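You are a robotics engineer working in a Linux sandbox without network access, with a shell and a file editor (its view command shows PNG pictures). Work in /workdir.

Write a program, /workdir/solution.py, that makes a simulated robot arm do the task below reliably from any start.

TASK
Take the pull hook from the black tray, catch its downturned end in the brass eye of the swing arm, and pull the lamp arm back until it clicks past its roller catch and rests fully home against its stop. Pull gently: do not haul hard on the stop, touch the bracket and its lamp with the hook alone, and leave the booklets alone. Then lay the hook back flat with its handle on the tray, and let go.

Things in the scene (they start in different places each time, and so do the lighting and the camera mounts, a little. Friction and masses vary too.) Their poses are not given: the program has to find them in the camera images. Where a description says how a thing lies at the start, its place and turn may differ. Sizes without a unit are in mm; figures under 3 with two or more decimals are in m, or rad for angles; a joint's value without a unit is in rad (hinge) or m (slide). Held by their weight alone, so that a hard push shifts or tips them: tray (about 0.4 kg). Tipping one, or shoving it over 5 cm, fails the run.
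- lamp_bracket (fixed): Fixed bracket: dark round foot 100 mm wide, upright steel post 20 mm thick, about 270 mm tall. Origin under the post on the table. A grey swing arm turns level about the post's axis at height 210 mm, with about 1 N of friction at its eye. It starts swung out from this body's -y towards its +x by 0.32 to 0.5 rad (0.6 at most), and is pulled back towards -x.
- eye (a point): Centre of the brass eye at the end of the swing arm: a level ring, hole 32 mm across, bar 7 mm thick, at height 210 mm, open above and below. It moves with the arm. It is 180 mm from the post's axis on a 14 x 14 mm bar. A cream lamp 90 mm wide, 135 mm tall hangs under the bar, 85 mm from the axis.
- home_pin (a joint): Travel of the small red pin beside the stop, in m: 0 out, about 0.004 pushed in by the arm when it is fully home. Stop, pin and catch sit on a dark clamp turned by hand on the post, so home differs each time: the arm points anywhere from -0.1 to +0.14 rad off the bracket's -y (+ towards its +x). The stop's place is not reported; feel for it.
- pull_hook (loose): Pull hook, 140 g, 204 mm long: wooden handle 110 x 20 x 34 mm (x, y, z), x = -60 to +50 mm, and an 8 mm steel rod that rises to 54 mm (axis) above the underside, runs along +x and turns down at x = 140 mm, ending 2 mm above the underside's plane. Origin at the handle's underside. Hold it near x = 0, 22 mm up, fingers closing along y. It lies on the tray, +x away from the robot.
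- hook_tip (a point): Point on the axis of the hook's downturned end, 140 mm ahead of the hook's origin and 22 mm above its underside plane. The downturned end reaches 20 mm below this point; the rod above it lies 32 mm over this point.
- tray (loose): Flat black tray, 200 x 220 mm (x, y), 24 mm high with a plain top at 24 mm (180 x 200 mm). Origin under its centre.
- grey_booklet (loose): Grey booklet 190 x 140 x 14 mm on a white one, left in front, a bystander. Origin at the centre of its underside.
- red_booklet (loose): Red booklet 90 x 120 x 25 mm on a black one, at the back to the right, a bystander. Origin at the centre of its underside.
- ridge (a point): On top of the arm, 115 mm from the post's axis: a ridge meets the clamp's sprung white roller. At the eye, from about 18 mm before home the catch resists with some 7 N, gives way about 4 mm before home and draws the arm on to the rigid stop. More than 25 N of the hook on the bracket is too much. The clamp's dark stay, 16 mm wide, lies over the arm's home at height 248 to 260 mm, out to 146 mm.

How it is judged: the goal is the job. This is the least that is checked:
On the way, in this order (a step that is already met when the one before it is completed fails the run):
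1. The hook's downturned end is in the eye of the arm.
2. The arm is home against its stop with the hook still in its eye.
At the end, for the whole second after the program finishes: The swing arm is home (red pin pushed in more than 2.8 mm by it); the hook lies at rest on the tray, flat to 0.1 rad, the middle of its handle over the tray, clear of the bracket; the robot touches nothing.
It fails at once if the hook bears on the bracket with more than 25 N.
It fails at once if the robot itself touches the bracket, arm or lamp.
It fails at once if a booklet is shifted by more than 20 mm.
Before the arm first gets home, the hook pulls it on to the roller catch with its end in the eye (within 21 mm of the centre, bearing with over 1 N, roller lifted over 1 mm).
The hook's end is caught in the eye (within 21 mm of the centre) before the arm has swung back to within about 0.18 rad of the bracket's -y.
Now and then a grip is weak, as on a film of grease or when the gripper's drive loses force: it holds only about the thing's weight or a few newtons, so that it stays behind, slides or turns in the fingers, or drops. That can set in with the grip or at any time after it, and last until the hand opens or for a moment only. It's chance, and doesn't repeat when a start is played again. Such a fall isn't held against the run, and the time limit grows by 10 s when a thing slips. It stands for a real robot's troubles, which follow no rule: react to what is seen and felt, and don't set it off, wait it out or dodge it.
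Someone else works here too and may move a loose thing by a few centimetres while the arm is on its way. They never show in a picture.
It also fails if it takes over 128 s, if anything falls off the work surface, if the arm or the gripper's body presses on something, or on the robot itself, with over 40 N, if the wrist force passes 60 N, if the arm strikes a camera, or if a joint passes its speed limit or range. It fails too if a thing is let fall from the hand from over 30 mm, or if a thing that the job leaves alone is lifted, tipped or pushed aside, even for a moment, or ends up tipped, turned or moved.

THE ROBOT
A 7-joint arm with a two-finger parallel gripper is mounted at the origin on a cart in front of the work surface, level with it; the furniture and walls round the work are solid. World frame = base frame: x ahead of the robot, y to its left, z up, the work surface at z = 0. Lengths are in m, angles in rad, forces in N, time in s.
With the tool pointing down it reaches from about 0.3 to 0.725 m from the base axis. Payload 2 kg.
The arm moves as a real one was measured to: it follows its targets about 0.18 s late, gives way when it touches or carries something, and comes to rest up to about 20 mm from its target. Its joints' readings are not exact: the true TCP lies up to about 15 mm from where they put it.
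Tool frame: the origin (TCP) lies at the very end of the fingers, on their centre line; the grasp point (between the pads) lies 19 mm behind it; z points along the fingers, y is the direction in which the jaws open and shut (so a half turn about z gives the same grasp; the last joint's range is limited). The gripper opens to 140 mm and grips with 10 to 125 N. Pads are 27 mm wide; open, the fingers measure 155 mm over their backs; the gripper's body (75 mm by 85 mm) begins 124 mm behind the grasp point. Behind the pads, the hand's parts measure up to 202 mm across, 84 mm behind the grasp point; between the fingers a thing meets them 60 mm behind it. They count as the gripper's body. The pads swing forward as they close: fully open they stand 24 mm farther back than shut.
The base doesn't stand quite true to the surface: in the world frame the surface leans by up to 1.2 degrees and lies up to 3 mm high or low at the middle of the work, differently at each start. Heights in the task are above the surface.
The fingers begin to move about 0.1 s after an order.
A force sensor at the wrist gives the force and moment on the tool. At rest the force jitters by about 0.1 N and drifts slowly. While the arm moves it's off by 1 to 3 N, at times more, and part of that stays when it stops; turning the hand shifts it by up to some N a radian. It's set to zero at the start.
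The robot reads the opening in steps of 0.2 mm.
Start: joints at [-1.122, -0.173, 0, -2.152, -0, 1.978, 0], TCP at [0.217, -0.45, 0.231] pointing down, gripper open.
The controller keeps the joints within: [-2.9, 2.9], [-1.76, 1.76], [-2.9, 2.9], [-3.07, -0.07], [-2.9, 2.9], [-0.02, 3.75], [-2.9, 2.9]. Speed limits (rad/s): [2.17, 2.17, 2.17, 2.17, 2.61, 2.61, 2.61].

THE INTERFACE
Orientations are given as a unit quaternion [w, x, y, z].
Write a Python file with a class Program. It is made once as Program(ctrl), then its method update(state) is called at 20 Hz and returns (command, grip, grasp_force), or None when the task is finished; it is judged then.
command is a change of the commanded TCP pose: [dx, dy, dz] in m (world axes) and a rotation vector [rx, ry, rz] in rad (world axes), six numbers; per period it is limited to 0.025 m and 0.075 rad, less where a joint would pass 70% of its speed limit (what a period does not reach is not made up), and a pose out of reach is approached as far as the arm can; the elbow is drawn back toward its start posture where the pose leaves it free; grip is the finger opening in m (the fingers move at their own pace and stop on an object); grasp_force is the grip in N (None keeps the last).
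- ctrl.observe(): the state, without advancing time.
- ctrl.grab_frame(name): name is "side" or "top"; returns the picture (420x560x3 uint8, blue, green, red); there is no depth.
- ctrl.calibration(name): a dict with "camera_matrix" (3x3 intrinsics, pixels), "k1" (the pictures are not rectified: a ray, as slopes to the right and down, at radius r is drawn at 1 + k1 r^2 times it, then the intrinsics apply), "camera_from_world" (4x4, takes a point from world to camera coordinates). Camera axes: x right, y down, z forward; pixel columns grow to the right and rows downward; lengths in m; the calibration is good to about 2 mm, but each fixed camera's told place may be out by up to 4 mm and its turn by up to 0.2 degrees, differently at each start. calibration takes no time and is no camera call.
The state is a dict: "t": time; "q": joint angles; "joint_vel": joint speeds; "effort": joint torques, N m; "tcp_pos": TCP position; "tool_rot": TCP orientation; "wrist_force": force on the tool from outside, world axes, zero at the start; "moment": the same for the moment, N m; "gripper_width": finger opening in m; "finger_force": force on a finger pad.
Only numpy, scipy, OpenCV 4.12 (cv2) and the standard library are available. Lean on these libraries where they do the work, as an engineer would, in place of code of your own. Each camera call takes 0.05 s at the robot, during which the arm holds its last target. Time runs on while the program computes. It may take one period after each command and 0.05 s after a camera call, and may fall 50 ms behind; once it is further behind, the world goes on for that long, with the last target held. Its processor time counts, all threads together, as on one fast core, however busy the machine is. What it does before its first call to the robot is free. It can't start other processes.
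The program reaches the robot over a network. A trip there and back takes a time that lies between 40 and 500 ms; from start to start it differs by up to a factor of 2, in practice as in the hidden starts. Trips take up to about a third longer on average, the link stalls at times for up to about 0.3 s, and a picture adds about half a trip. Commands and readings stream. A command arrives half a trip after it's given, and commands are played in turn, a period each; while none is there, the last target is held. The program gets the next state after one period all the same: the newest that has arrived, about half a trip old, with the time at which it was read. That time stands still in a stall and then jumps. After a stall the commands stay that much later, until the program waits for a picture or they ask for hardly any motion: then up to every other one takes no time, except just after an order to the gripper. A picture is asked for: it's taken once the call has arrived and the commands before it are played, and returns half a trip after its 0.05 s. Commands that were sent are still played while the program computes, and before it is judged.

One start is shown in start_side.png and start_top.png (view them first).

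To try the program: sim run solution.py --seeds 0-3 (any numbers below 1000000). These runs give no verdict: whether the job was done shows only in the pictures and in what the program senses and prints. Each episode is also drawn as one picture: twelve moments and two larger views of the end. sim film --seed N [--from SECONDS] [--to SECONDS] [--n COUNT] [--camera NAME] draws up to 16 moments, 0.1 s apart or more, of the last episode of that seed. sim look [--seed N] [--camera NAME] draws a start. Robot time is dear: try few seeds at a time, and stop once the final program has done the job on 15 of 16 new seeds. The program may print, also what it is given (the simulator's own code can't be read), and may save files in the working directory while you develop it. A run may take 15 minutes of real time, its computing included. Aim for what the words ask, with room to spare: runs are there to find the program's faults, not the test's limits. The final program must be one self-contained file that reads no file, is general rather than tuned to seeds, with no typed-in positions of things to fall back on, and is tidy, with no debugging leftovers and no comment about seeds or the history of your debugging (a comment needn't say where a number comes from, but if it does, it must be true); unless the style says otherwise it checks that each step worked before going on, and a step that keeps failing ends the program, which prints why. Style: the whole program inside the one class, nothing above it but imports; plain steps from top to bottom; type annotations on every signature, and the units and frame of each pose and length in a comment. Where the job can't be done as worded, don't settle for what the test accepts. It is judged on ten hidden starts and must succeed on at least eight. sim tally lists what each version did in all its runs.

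View /workdir/start_side.png

View /workdir/start_top.png

```bash
cd /workdir; ls -la; sim --help; sim run --help; sim look --help; sim film --help; nproc; python3 -V
```

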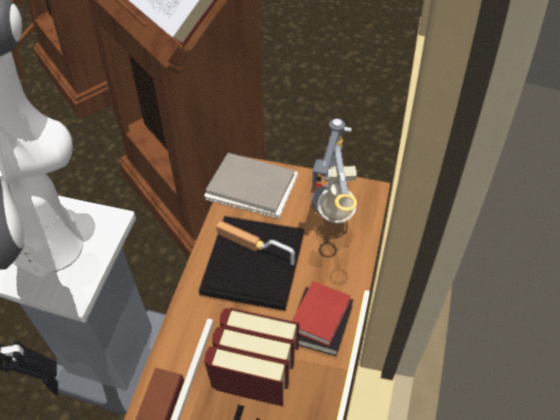

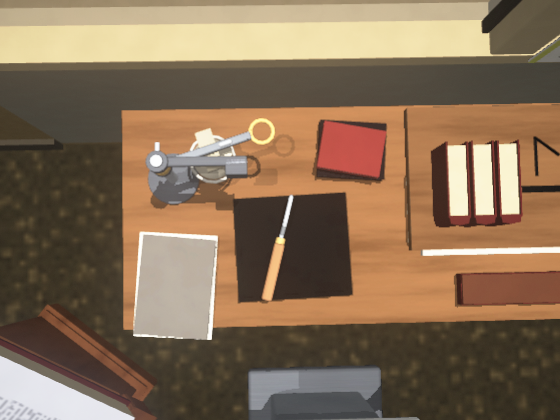

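```text
total 608
drwxr-xr-x  3 agent agent   4096 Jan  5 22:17 .
drwxr-xr-x 23 root  root    4096 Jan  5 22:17 ..
drwxr-xr-x  2 agent agent   4096 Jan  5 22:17 pics
-rw-r--r--  1 agent agent 361433 Jan  1  1970 start_side.png
-rw-r--r--  1 agent agent 244665 Jan  1  1970 start_top.png
usage: sim [-h] {run,look,film,tally} ...

positional arguments:
  {run,look,film,tally}

options:
  -h, --help            show this help message and exit
usage: sim run [-h] [--seeds SEEDS] [--film] program

positional arguments:
  program

options:
  -h, --help     show this help message and exit
  --seeds SEEDS
  --film
usage: sim look [-h] [--seed SEED] [--camera CAMERA]

options:
  -h, --help       show this help message and exit
  --seed SEED
  --camera CAMERA
usage: sim film [-h] [--seed SEED] [--from START] [--to STOP] [--n N]
                [--camera CAMERA]

options:
  -h, --help       show this help message and exit
  --seed SEED
  --from START
  --to STOP
  --n N
  --camera CAMERA
4
Python 3.13.15
```

```bash
cd /workdir; mkdir -p d; cat > probe.py <<'E'
import numpy as np, cv2, pickle, time, os
class Program:
    def __init__(s, ctrl):
        s.c=ctrl
    def update(s, st):
        d={n:(s.c.grab_frame(n), s.c.calibration(n)) for n in ("top","side")}
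        d['st']=st
        k=len([f for f in os.listdir('/workdir/d') if f.startswith('p')])
        name='/workdir/d/p%d_%d.pkl'%(k,os.getpid())
        pickle.dump(d,open(name,'wb'))
        print(name, st, s.c.observe()['t'], d['top'][1], d['side'][1])
        return None
E
time sim run probe.py --seeds 0-1; ls d pics; sim tally
```

```bash
cd /workdir; sim look --seed 2; sim look --seed 2 --camera foo; ls pics
```

```text
seed 0: ran (2.19 s)
  peaks (forces smoothed over 0.04 s; joint_speed as a share of its limit): {'wrist_N': 0.06, 'joint_speed': 0.0}
  printed:
    /workdir/d/p1_866.pkl {'t': 0.0, 'q': array([-1.12200229e+00, -1.65702699e-01,  5.56884222e-06, -2.15115649e+00,
           -2.80324235e-07,  1.97852189e+00,  4.50673817e-06]), 'joint_vel': array([-8.77704008e-04, -3.71352487e-04, -6.72711968e-04, -6.14181703e-04,
            5.57090384e-05,  1.14445924e-03,  7.70951010e-04]), 'effort': array([ -0.12317827, -26.73074743,  -0.32295487,  24.52326412,
             0.6418622 ,   2.71711501,  -0.05928234]), 'tcp_pos': array([ 0.21672847, -0.45004105,  0.22761601]), 'tool_rot': array([-0.00184349,  0.8467181 , -0.5320305 , -0.00293501]), 'wrist_force': array([0., 0., 0.]), 'moment': array([-0.00378365, -0.00244741, -0.00569121]), 'finger_force': 0.0, 'gripper_width': 0.14007999999999998} 0.7583 {'camera_matrix': array([[745.41629372,   0.        , 273.07949645],
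           [  0.        , 745.41629372, 207.01951618],
           [  0.        ,   0.        ,   1.        ]]), 'k1': 0.019446423972971142, 'camera_from_world': array([[ 0.0041065 , -0.99994732, -0.00940732,  0.15328956],
           [-0.99819877, -0.0035359 , -0.0598891 ,  0.5775761 ],
           [ 0.05985268,  0.00963631, -0.99816071,  1.4261271 ],
           [ 0.        ,  0.        ,  0.        ,  1.        ]])} {'camera_matrix': array([[607.19442169,   0.        , 288.9484433 ],
           [  0.        , 607.19442169, 210.18714988],
           [  0.        ,   0.        ,   1.        ]]), 'k1': -0.27726655149296725, 'camera_from_world': array([[ 0.97809337,  0.20780413, -0.01228014, -0.56243741],
           [ 0.15247773, -0.75534631, -0.63734017,  0.1073901 ],
           [-0.14171768,  0.62150574, -0.77048472,  1.419211  ],
           [ 0.        ,  0.        ,  0.        ,  1.        ]])}
seed 1: ran (2.02 s)
  peaks (forces smoothed over 0.04 s; joint_speed as a share of its limit): {'wrist_N': 0.08, 'joint_speed': 0.0}
  printed:
    /workdir/d/p0_867.pkl {'t': 0.0, 'q': array([-1.12199969e+00, -1.65711832e-01,  5.11256727e-07, -2.15115964e+00,
            6.87086605e-07,  1.97852534e+00, -1.11214335e-06]), 'joint_vel': array([-5.55070437e-04,  1.61269862e-04,  6.78163012e-04,  1.12184076e-03,
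            4.68405237e-04,  1.25036262e-03,  7.32199577e-05]), 'effort': array([  0.40295829, -26.83702791,   0.28424236,  24.50358668,
             0.66469072,   2.70817542,  -0.0609951 ]), 'tcp_pos': array([ 0.21672808, -0.45004214,  0.22761938]), 'tool_rot': array([-0.00184172,  0.84671887, -0.5320293 , -0.00293056]), 'wrist_force': array([0., 0., 0.]), 'moment': array([ 0.00561615, -0.01284949,  0.00380165]), 'finger_force': 0.0, 'gripper_width': 0.14007999999999998} 0.6167 {'camera_matrix': array([[745.41629372,   0.        , 273.07949645],
           [  0.        , 745.41629372, 207.01951618],
           [  0.        ,   0.        ,   1.        ]]), 'k1': 0.019446423972971142, 'camera_from_world': array([[-0.01924947, -0.99977739,  0.00863865,  0.14531658],
           [-0.99963628,  0.01908209, -0.0190574 ,  0.54108595],
           [ 0.01888831, -0.00900235, -0.99978107,  1.44586698],
           [ 0.        ,  0.        ,  0.        ,  1.        ]])} {'camera_matrix': array([[607.19442169,   0.        , 288.9484433 ],
           [  0.        , 607.19442169, 210.18714988],
           [  0.        ,   0.        ,   1.        ]]), 'k1': -0.27726655149296725, 'camera_from_world': array([[ 0.97087557,  0.23841046, -0.02368733, -0.56267337],
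           [ 0.1744156 , -0.77111008, -0.61234666,  0.07661117],
           [-0.16425539,  0.59038097, -0.79023444,  1.45308025],
           [ 0.        ,  0.        ,  0.        ,  1.        ]])}
2 run
d:
p0_867.pkl
p1_866.pkl

pics:
version 1, probe.py: 2 runs, on seeds 0-1; peak wrist force 0 N, highest fall 0 mm, largest shift of a thing to be left alone 0 mm
The program as it stands hasn't run.

real	0m7.:00s
user	0m0.048s
sys	0m0.009s
```

```text
picture: /workdir/pics/look_1.png
look_1.png
refused: cameras: side, top
```

View /workdir/pics/look_1.png

```bash
cd /workdir; sed -i 's/print(name.*/print(name)/' probe.py; sim run probe.py --seeds 2-11 | grep -E "seed|pkl" > o.txt; cat o.txt | paste - - | while read a s r; do s=${s%:}; f=$(echo $r | grep -o '/workdir.*pkl'); mv $f d/s$s.pkl; done; mv d/p1_866.pkl d/s0.pkl; mv d/p0_867.pkl d/s1.pkl; ls d
cat > m.py <<'E'
import pickle,cv2,numpy as np
D=[pickle.load(open(f'd/s{i}.pkl','rb')) for i in range(12)]
for n,(x0,y0,x1,y1) in dict(top=(110,70,410,340),side=(160,90,420,340)).items():
    T=[cv2.resize(d[n][0][y0:y1,x0:x1],None,fx=1.7,fy=1.7,interpolation=cv2.INTER_CUBIC) for d in D]
    cv2.imwrite(f'pics/m_{n}.png',np.vstack([np.hstack(T[i:i+4]) for i in (0,4,8)]))
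d=D[0]
cv2.imwrite('pics/z.png',np.hstack([cv2.resize(d['top'][0][100:320,130:330],None,fx=5,fy=5,interpolation=cv2.INTER_CUBIC),cv2.resize(d['side'][0][100:320,190:390],None,fx=5,fy=5,interpolation=cv2.INTER_CUBIC)]))
E
python3 m.py
```

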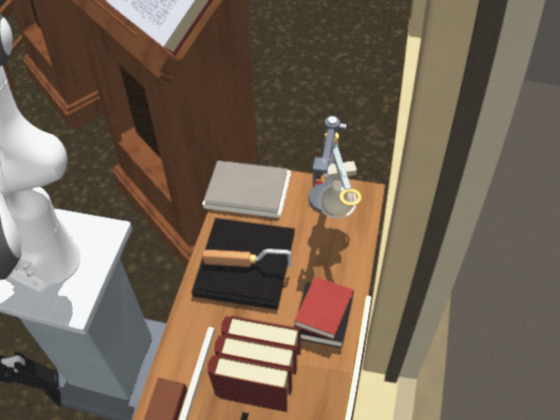

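```text
s0.pkl
s1.pkl
s10.pkl
s11.pkl
s2.pkl
s3.pkl
s4.pkl
s5.pkl
s6.pkl
s7.pkl
s8.pkl
s9.pkl
```

View /workdir/pics/m_top.png

View /workdir/pics/m_side.png

View /workdir/pics/z.png

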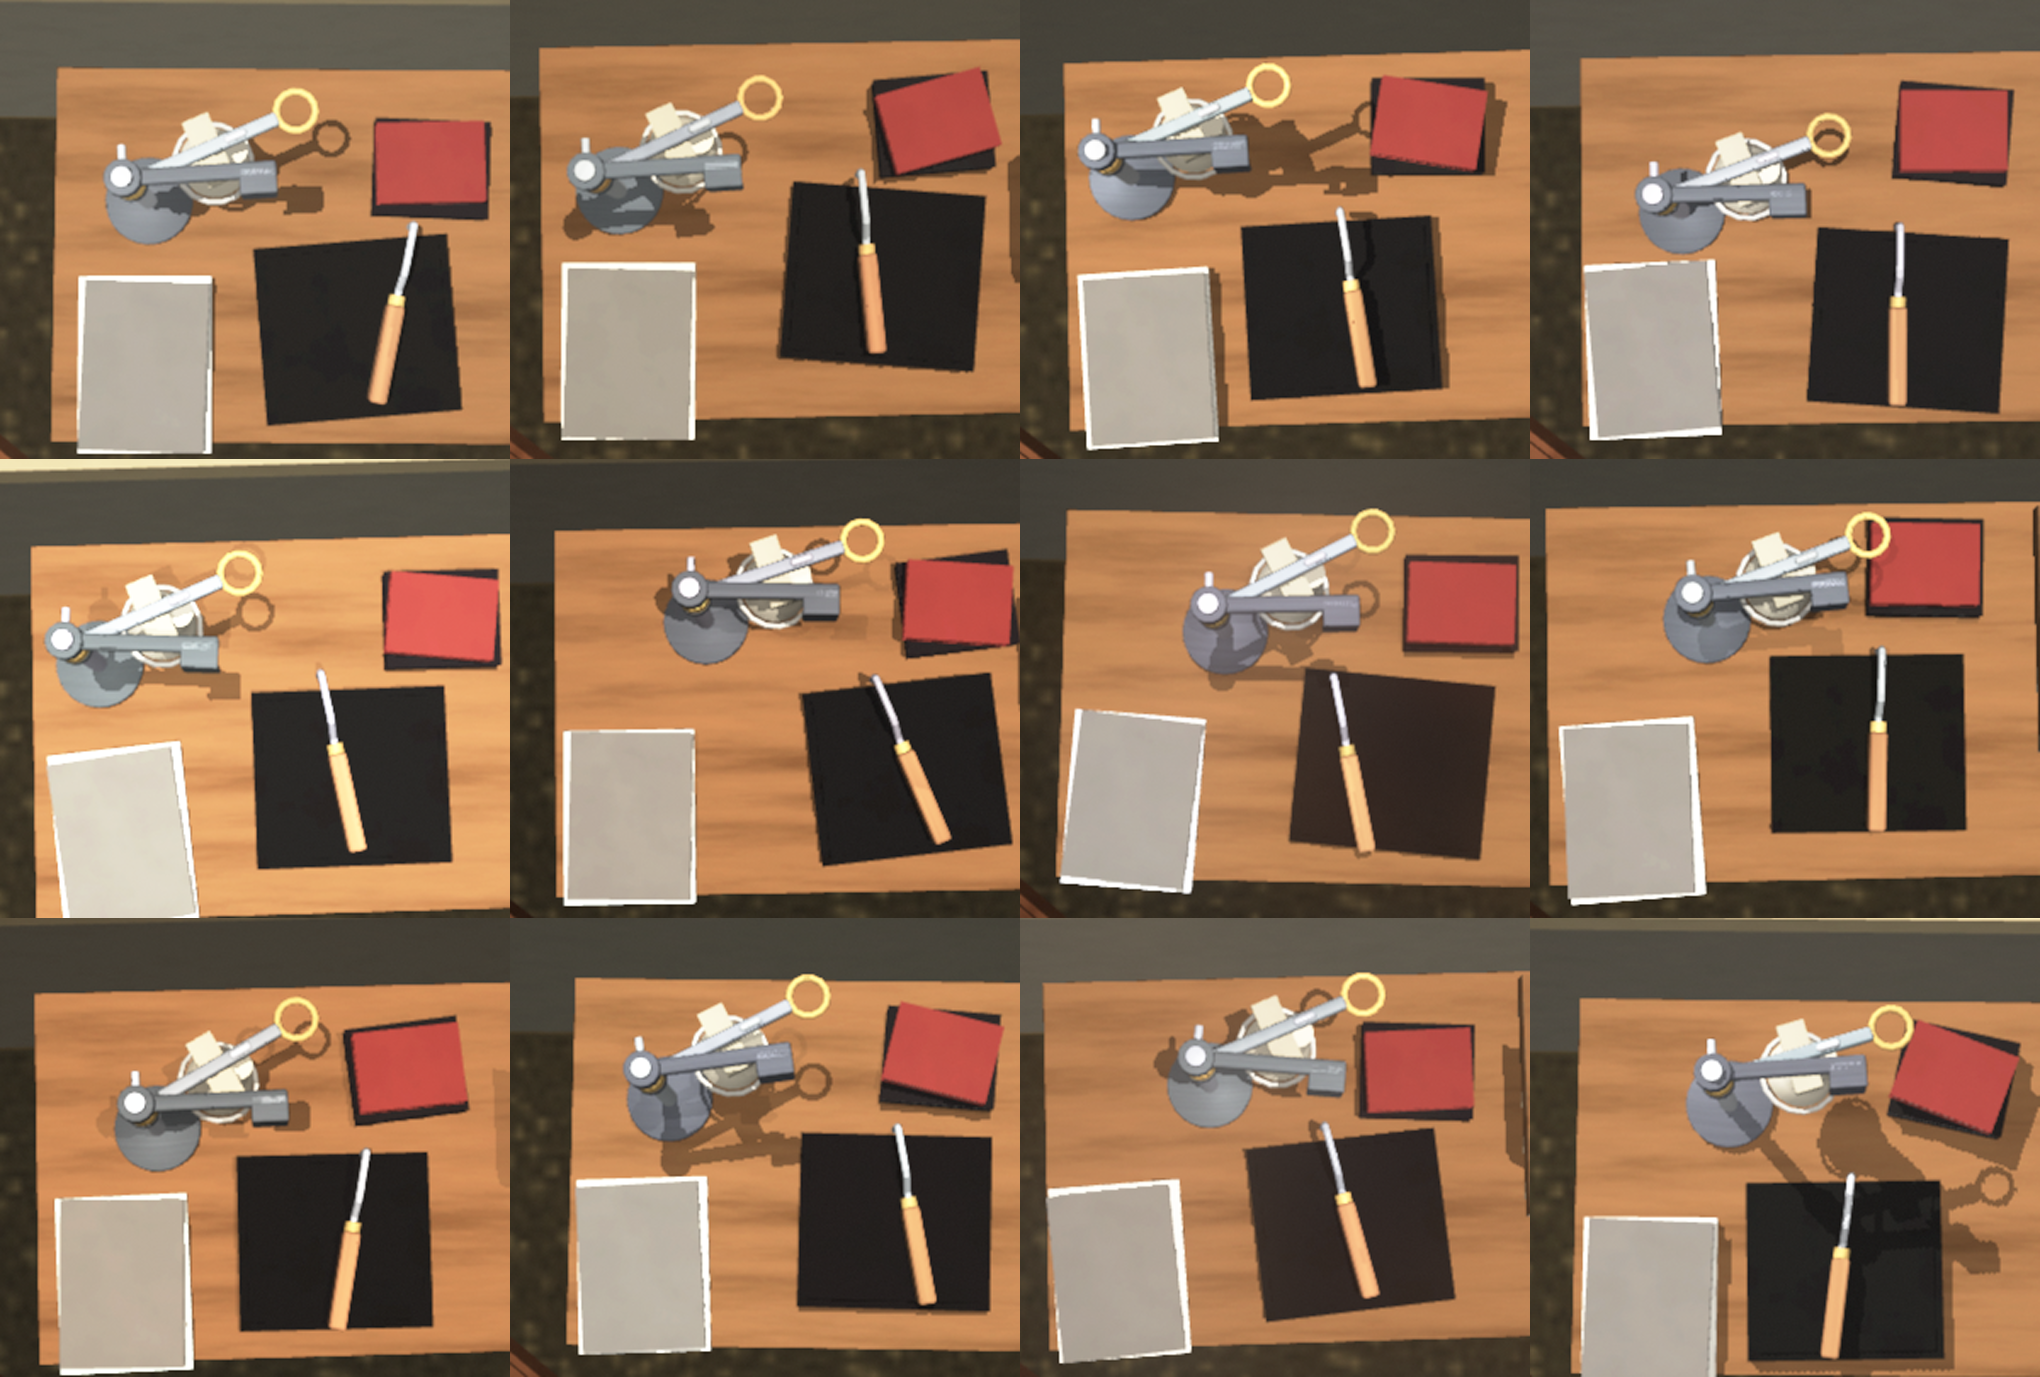

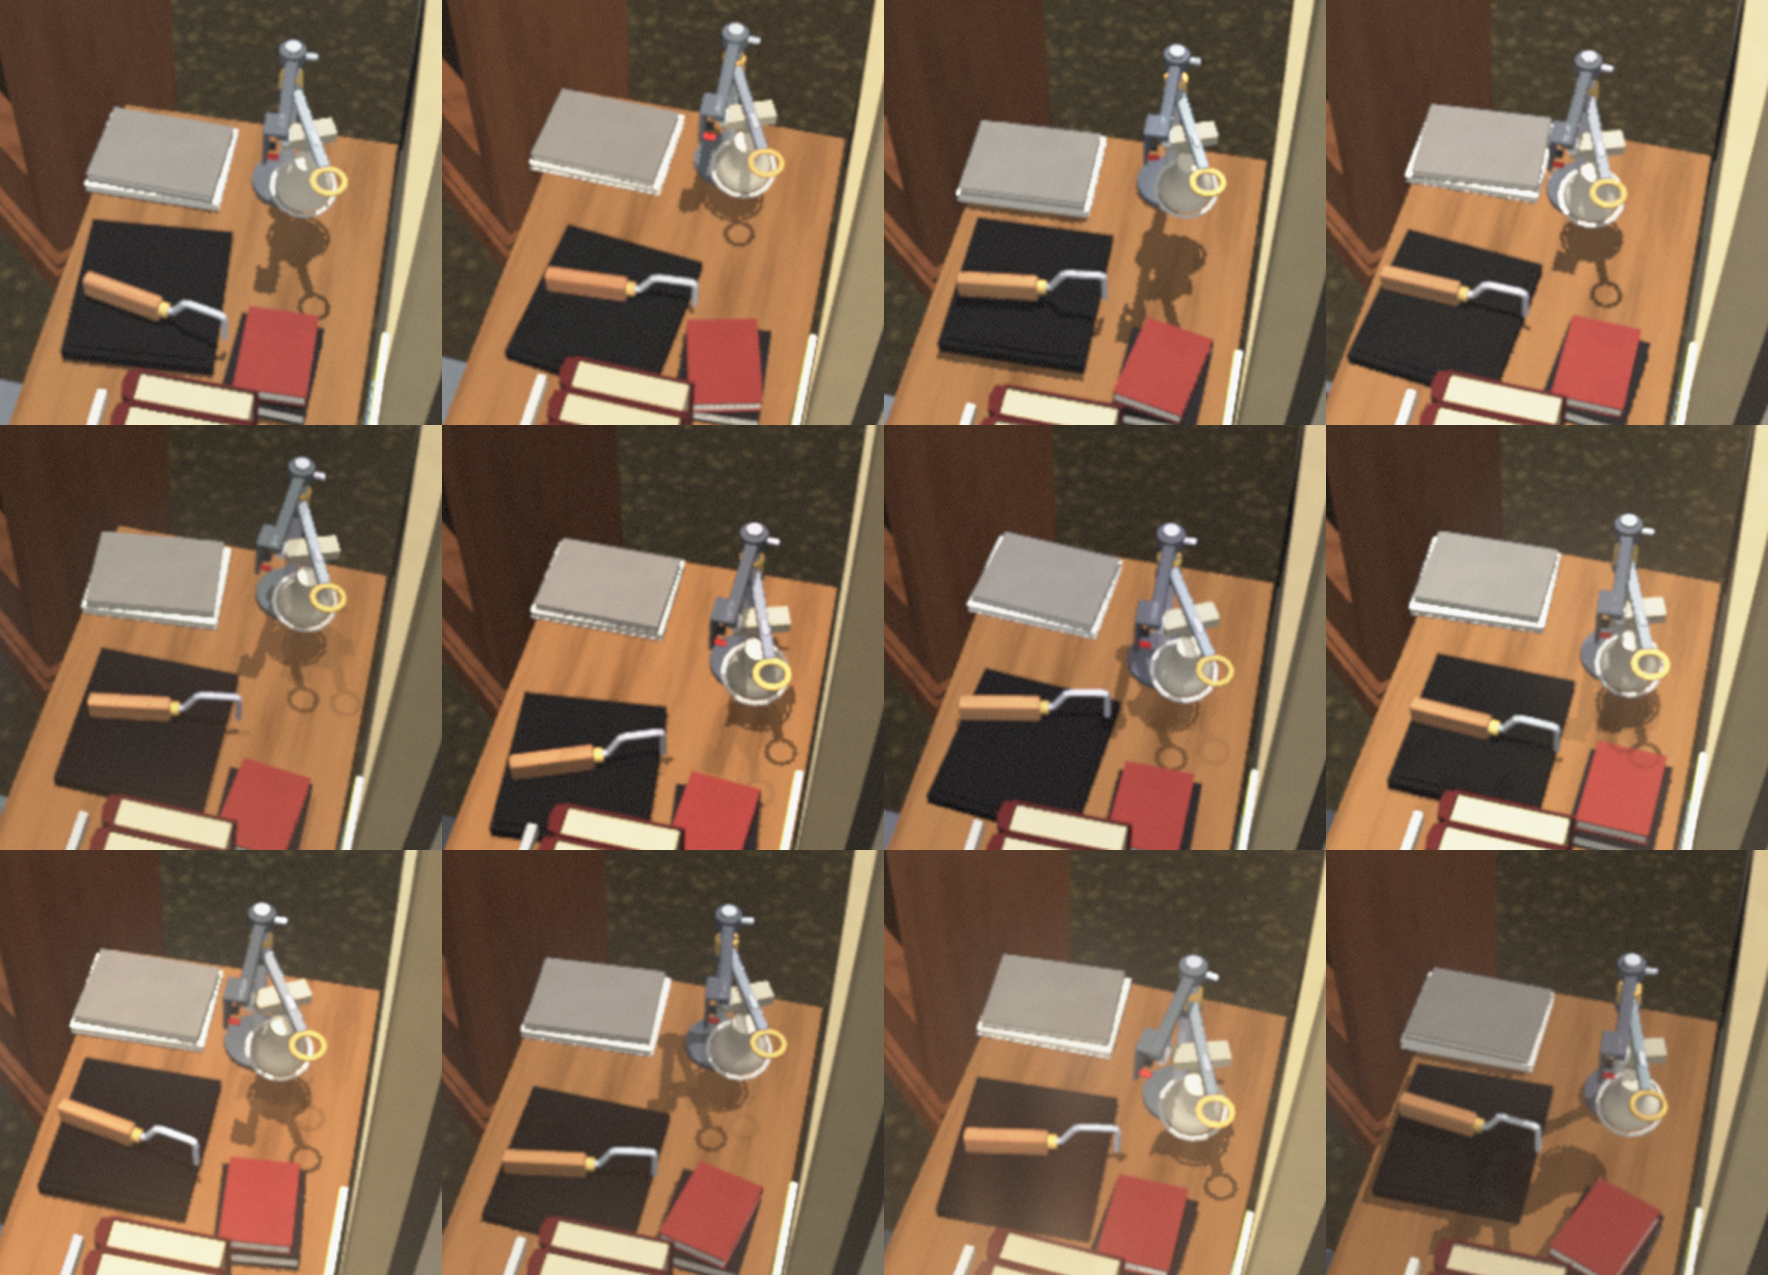

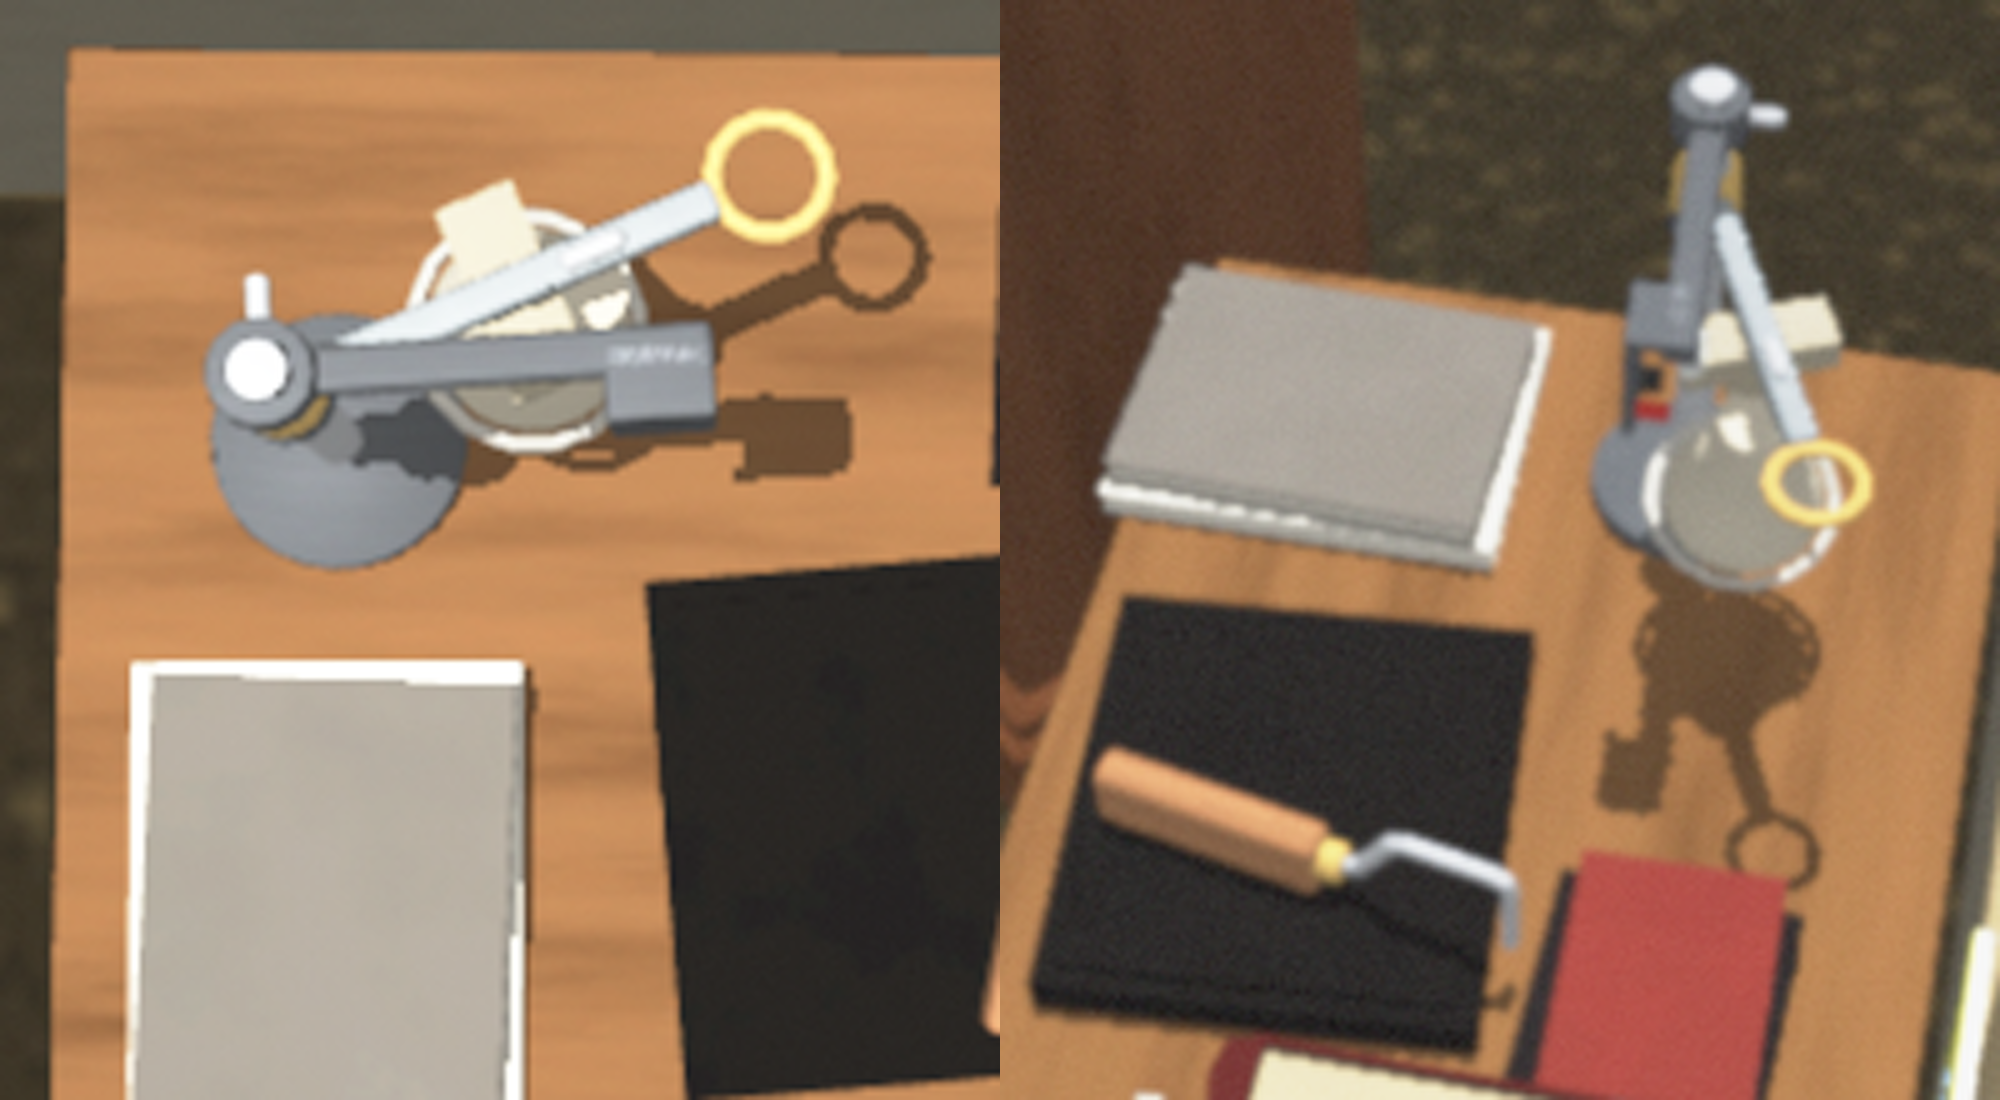

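```bash
cd /workdir; cat > v.py <<'E'
import pickle,cv2,numpy as np
def proj(c,P):
    T=c['camera_from_world'];K=c['camera_matrix'];p=P@T[:3,:3].T+T[:3,3];s=p[...,:2]/p[...,2:]
    s=s*(1+c['k1']*(s**2).sum(-1,keepdims=True));return s*[K[0,0],K[1,1]]+K[:2,2]
def ray(c,uv):
    T=c['camera_from_world'];s=cv2.undistortPoints(np.array([[uv]],float),c['camera_matrix'],np.array([c['k1'],0,0,0]))[0,0]
    return -T[:3,:3].T@T[:3,3],T[:3,:3].T@np.r_[s,1]
def at(c,uv,z):
    o,d=ray(c,uv);return o+d*(z-o[2])/d[2]
def tri(d,a,b):
    from scipy.optimize import least_squares
    r=least_squares(lambda p:np.r_[proj(d['top'][1],p)-a,proj(d['side'][1],p)-b],[.5,0,.1]);return r.x.round(4),r.fun.round(1)
def samp(f,P):
    uv=proj(f[1],P).astype(np.float32);return cv2.remap(f[0],uv[...,0],uv[...,1],cv2.INTER_CUBIC)
E
cat > a.py <<'E'
from v import *
D=[pickle.load(open(f'd/s{i}.pkl','rb')) for i in range(12)]
for d in D: print(ray(d['top'][1],(0,0))[0].round(3),ray(d['side'][1],(0,0))[0].round(3))
d=D[0]
t=lambda x,y:np.array([130+(x+.5)/5-.5,100+(y+.5)/5-.5]); s=lambda x,y:np.array([190+(x-1000+.5)/5-.5,100+(y+.5)/5-.5])
print('eye',tri(d,t(769,176),s(1817,483)),'cap',tri(d,t(254,369),s(1712,86)))
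print('pin',at(d['side'][1],s(1652,410),.21))
a=at(d['side'][1],s(1108,760),.058);b=at(d['side'][1],s(1320,830),.058);print(a,b,np.linalg.norm(a-b))
u=(b-a)/np.linalg.norm(b-a);o=(a+b)/2+.005*u;o[2]=.024
X,Z=np.meshgrid(np.arange(-.08,.17,.00025/2),np.arange(.08,-.03,-.00025/2))
im=samp(d['side'],o+X[...,None]*u+Z[...,None]*[0,0,1.])
im2=samp(d['top'],o+[0,0,.034]+X[...,None]*u+(Z[...,None]-.025)*np.cross([0,0,1.],u))
im=np.vstack([im,im2]);im[::80]//=2;im[:,::80]//=2;im[::80]+=60;im[:,::80]+=60
cv2.imwrite('pics/z.png',im)
E
python3 a.py
```

View /workdir/pics/z.png

```text
[0.491 0.142 1.46 ] [ 0.735 -0.684  1.155]
[0.516 0.148 1.455] [ 0.772 -0.665  1.182]
[0.472 0.119 1.479] [ 0.752 -0.689  1.168]
[0.463 0.131 1.472] [ 0.711 -0.682  1.172]
[0.511 0.15  1.455] [ 0.755 -0.66   1.189]
[0.468 0.12  1.48 ] [ 0.764 -0.696  1.154]
[0.498 0.121 1.484] [ 0.755 -0.682  1.181]
[0.481 0.133 1.451] [ 0.726 -0.71   1.144]
[0.477 0.155 1.471] [ 0.772 -0.66   1.177]
[0.484 0.15  1.477] [ 0.769 -0.683  1.172]
[0.501 0.132 1.486] [ 0.765 -0.661  1.153]
[0.459 0.153 1.447] [ 0.73  -0.666  1.168]
eye (array([0.6853, 0.1364, 0.2162]), array([ 0.2,  0.9,  1.1, -0.1])) cap (array([0.6131, 0.3006, 0.2771]), array([ 0.2,  1. ,  1.4, -0.2]))
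pin [0.60885286 0.16747794 0.21      ]
[0.38760452 0.04886022 0.058     ] [0.48995178 0.03156335 0.058     ] 0.10379857316287383
```

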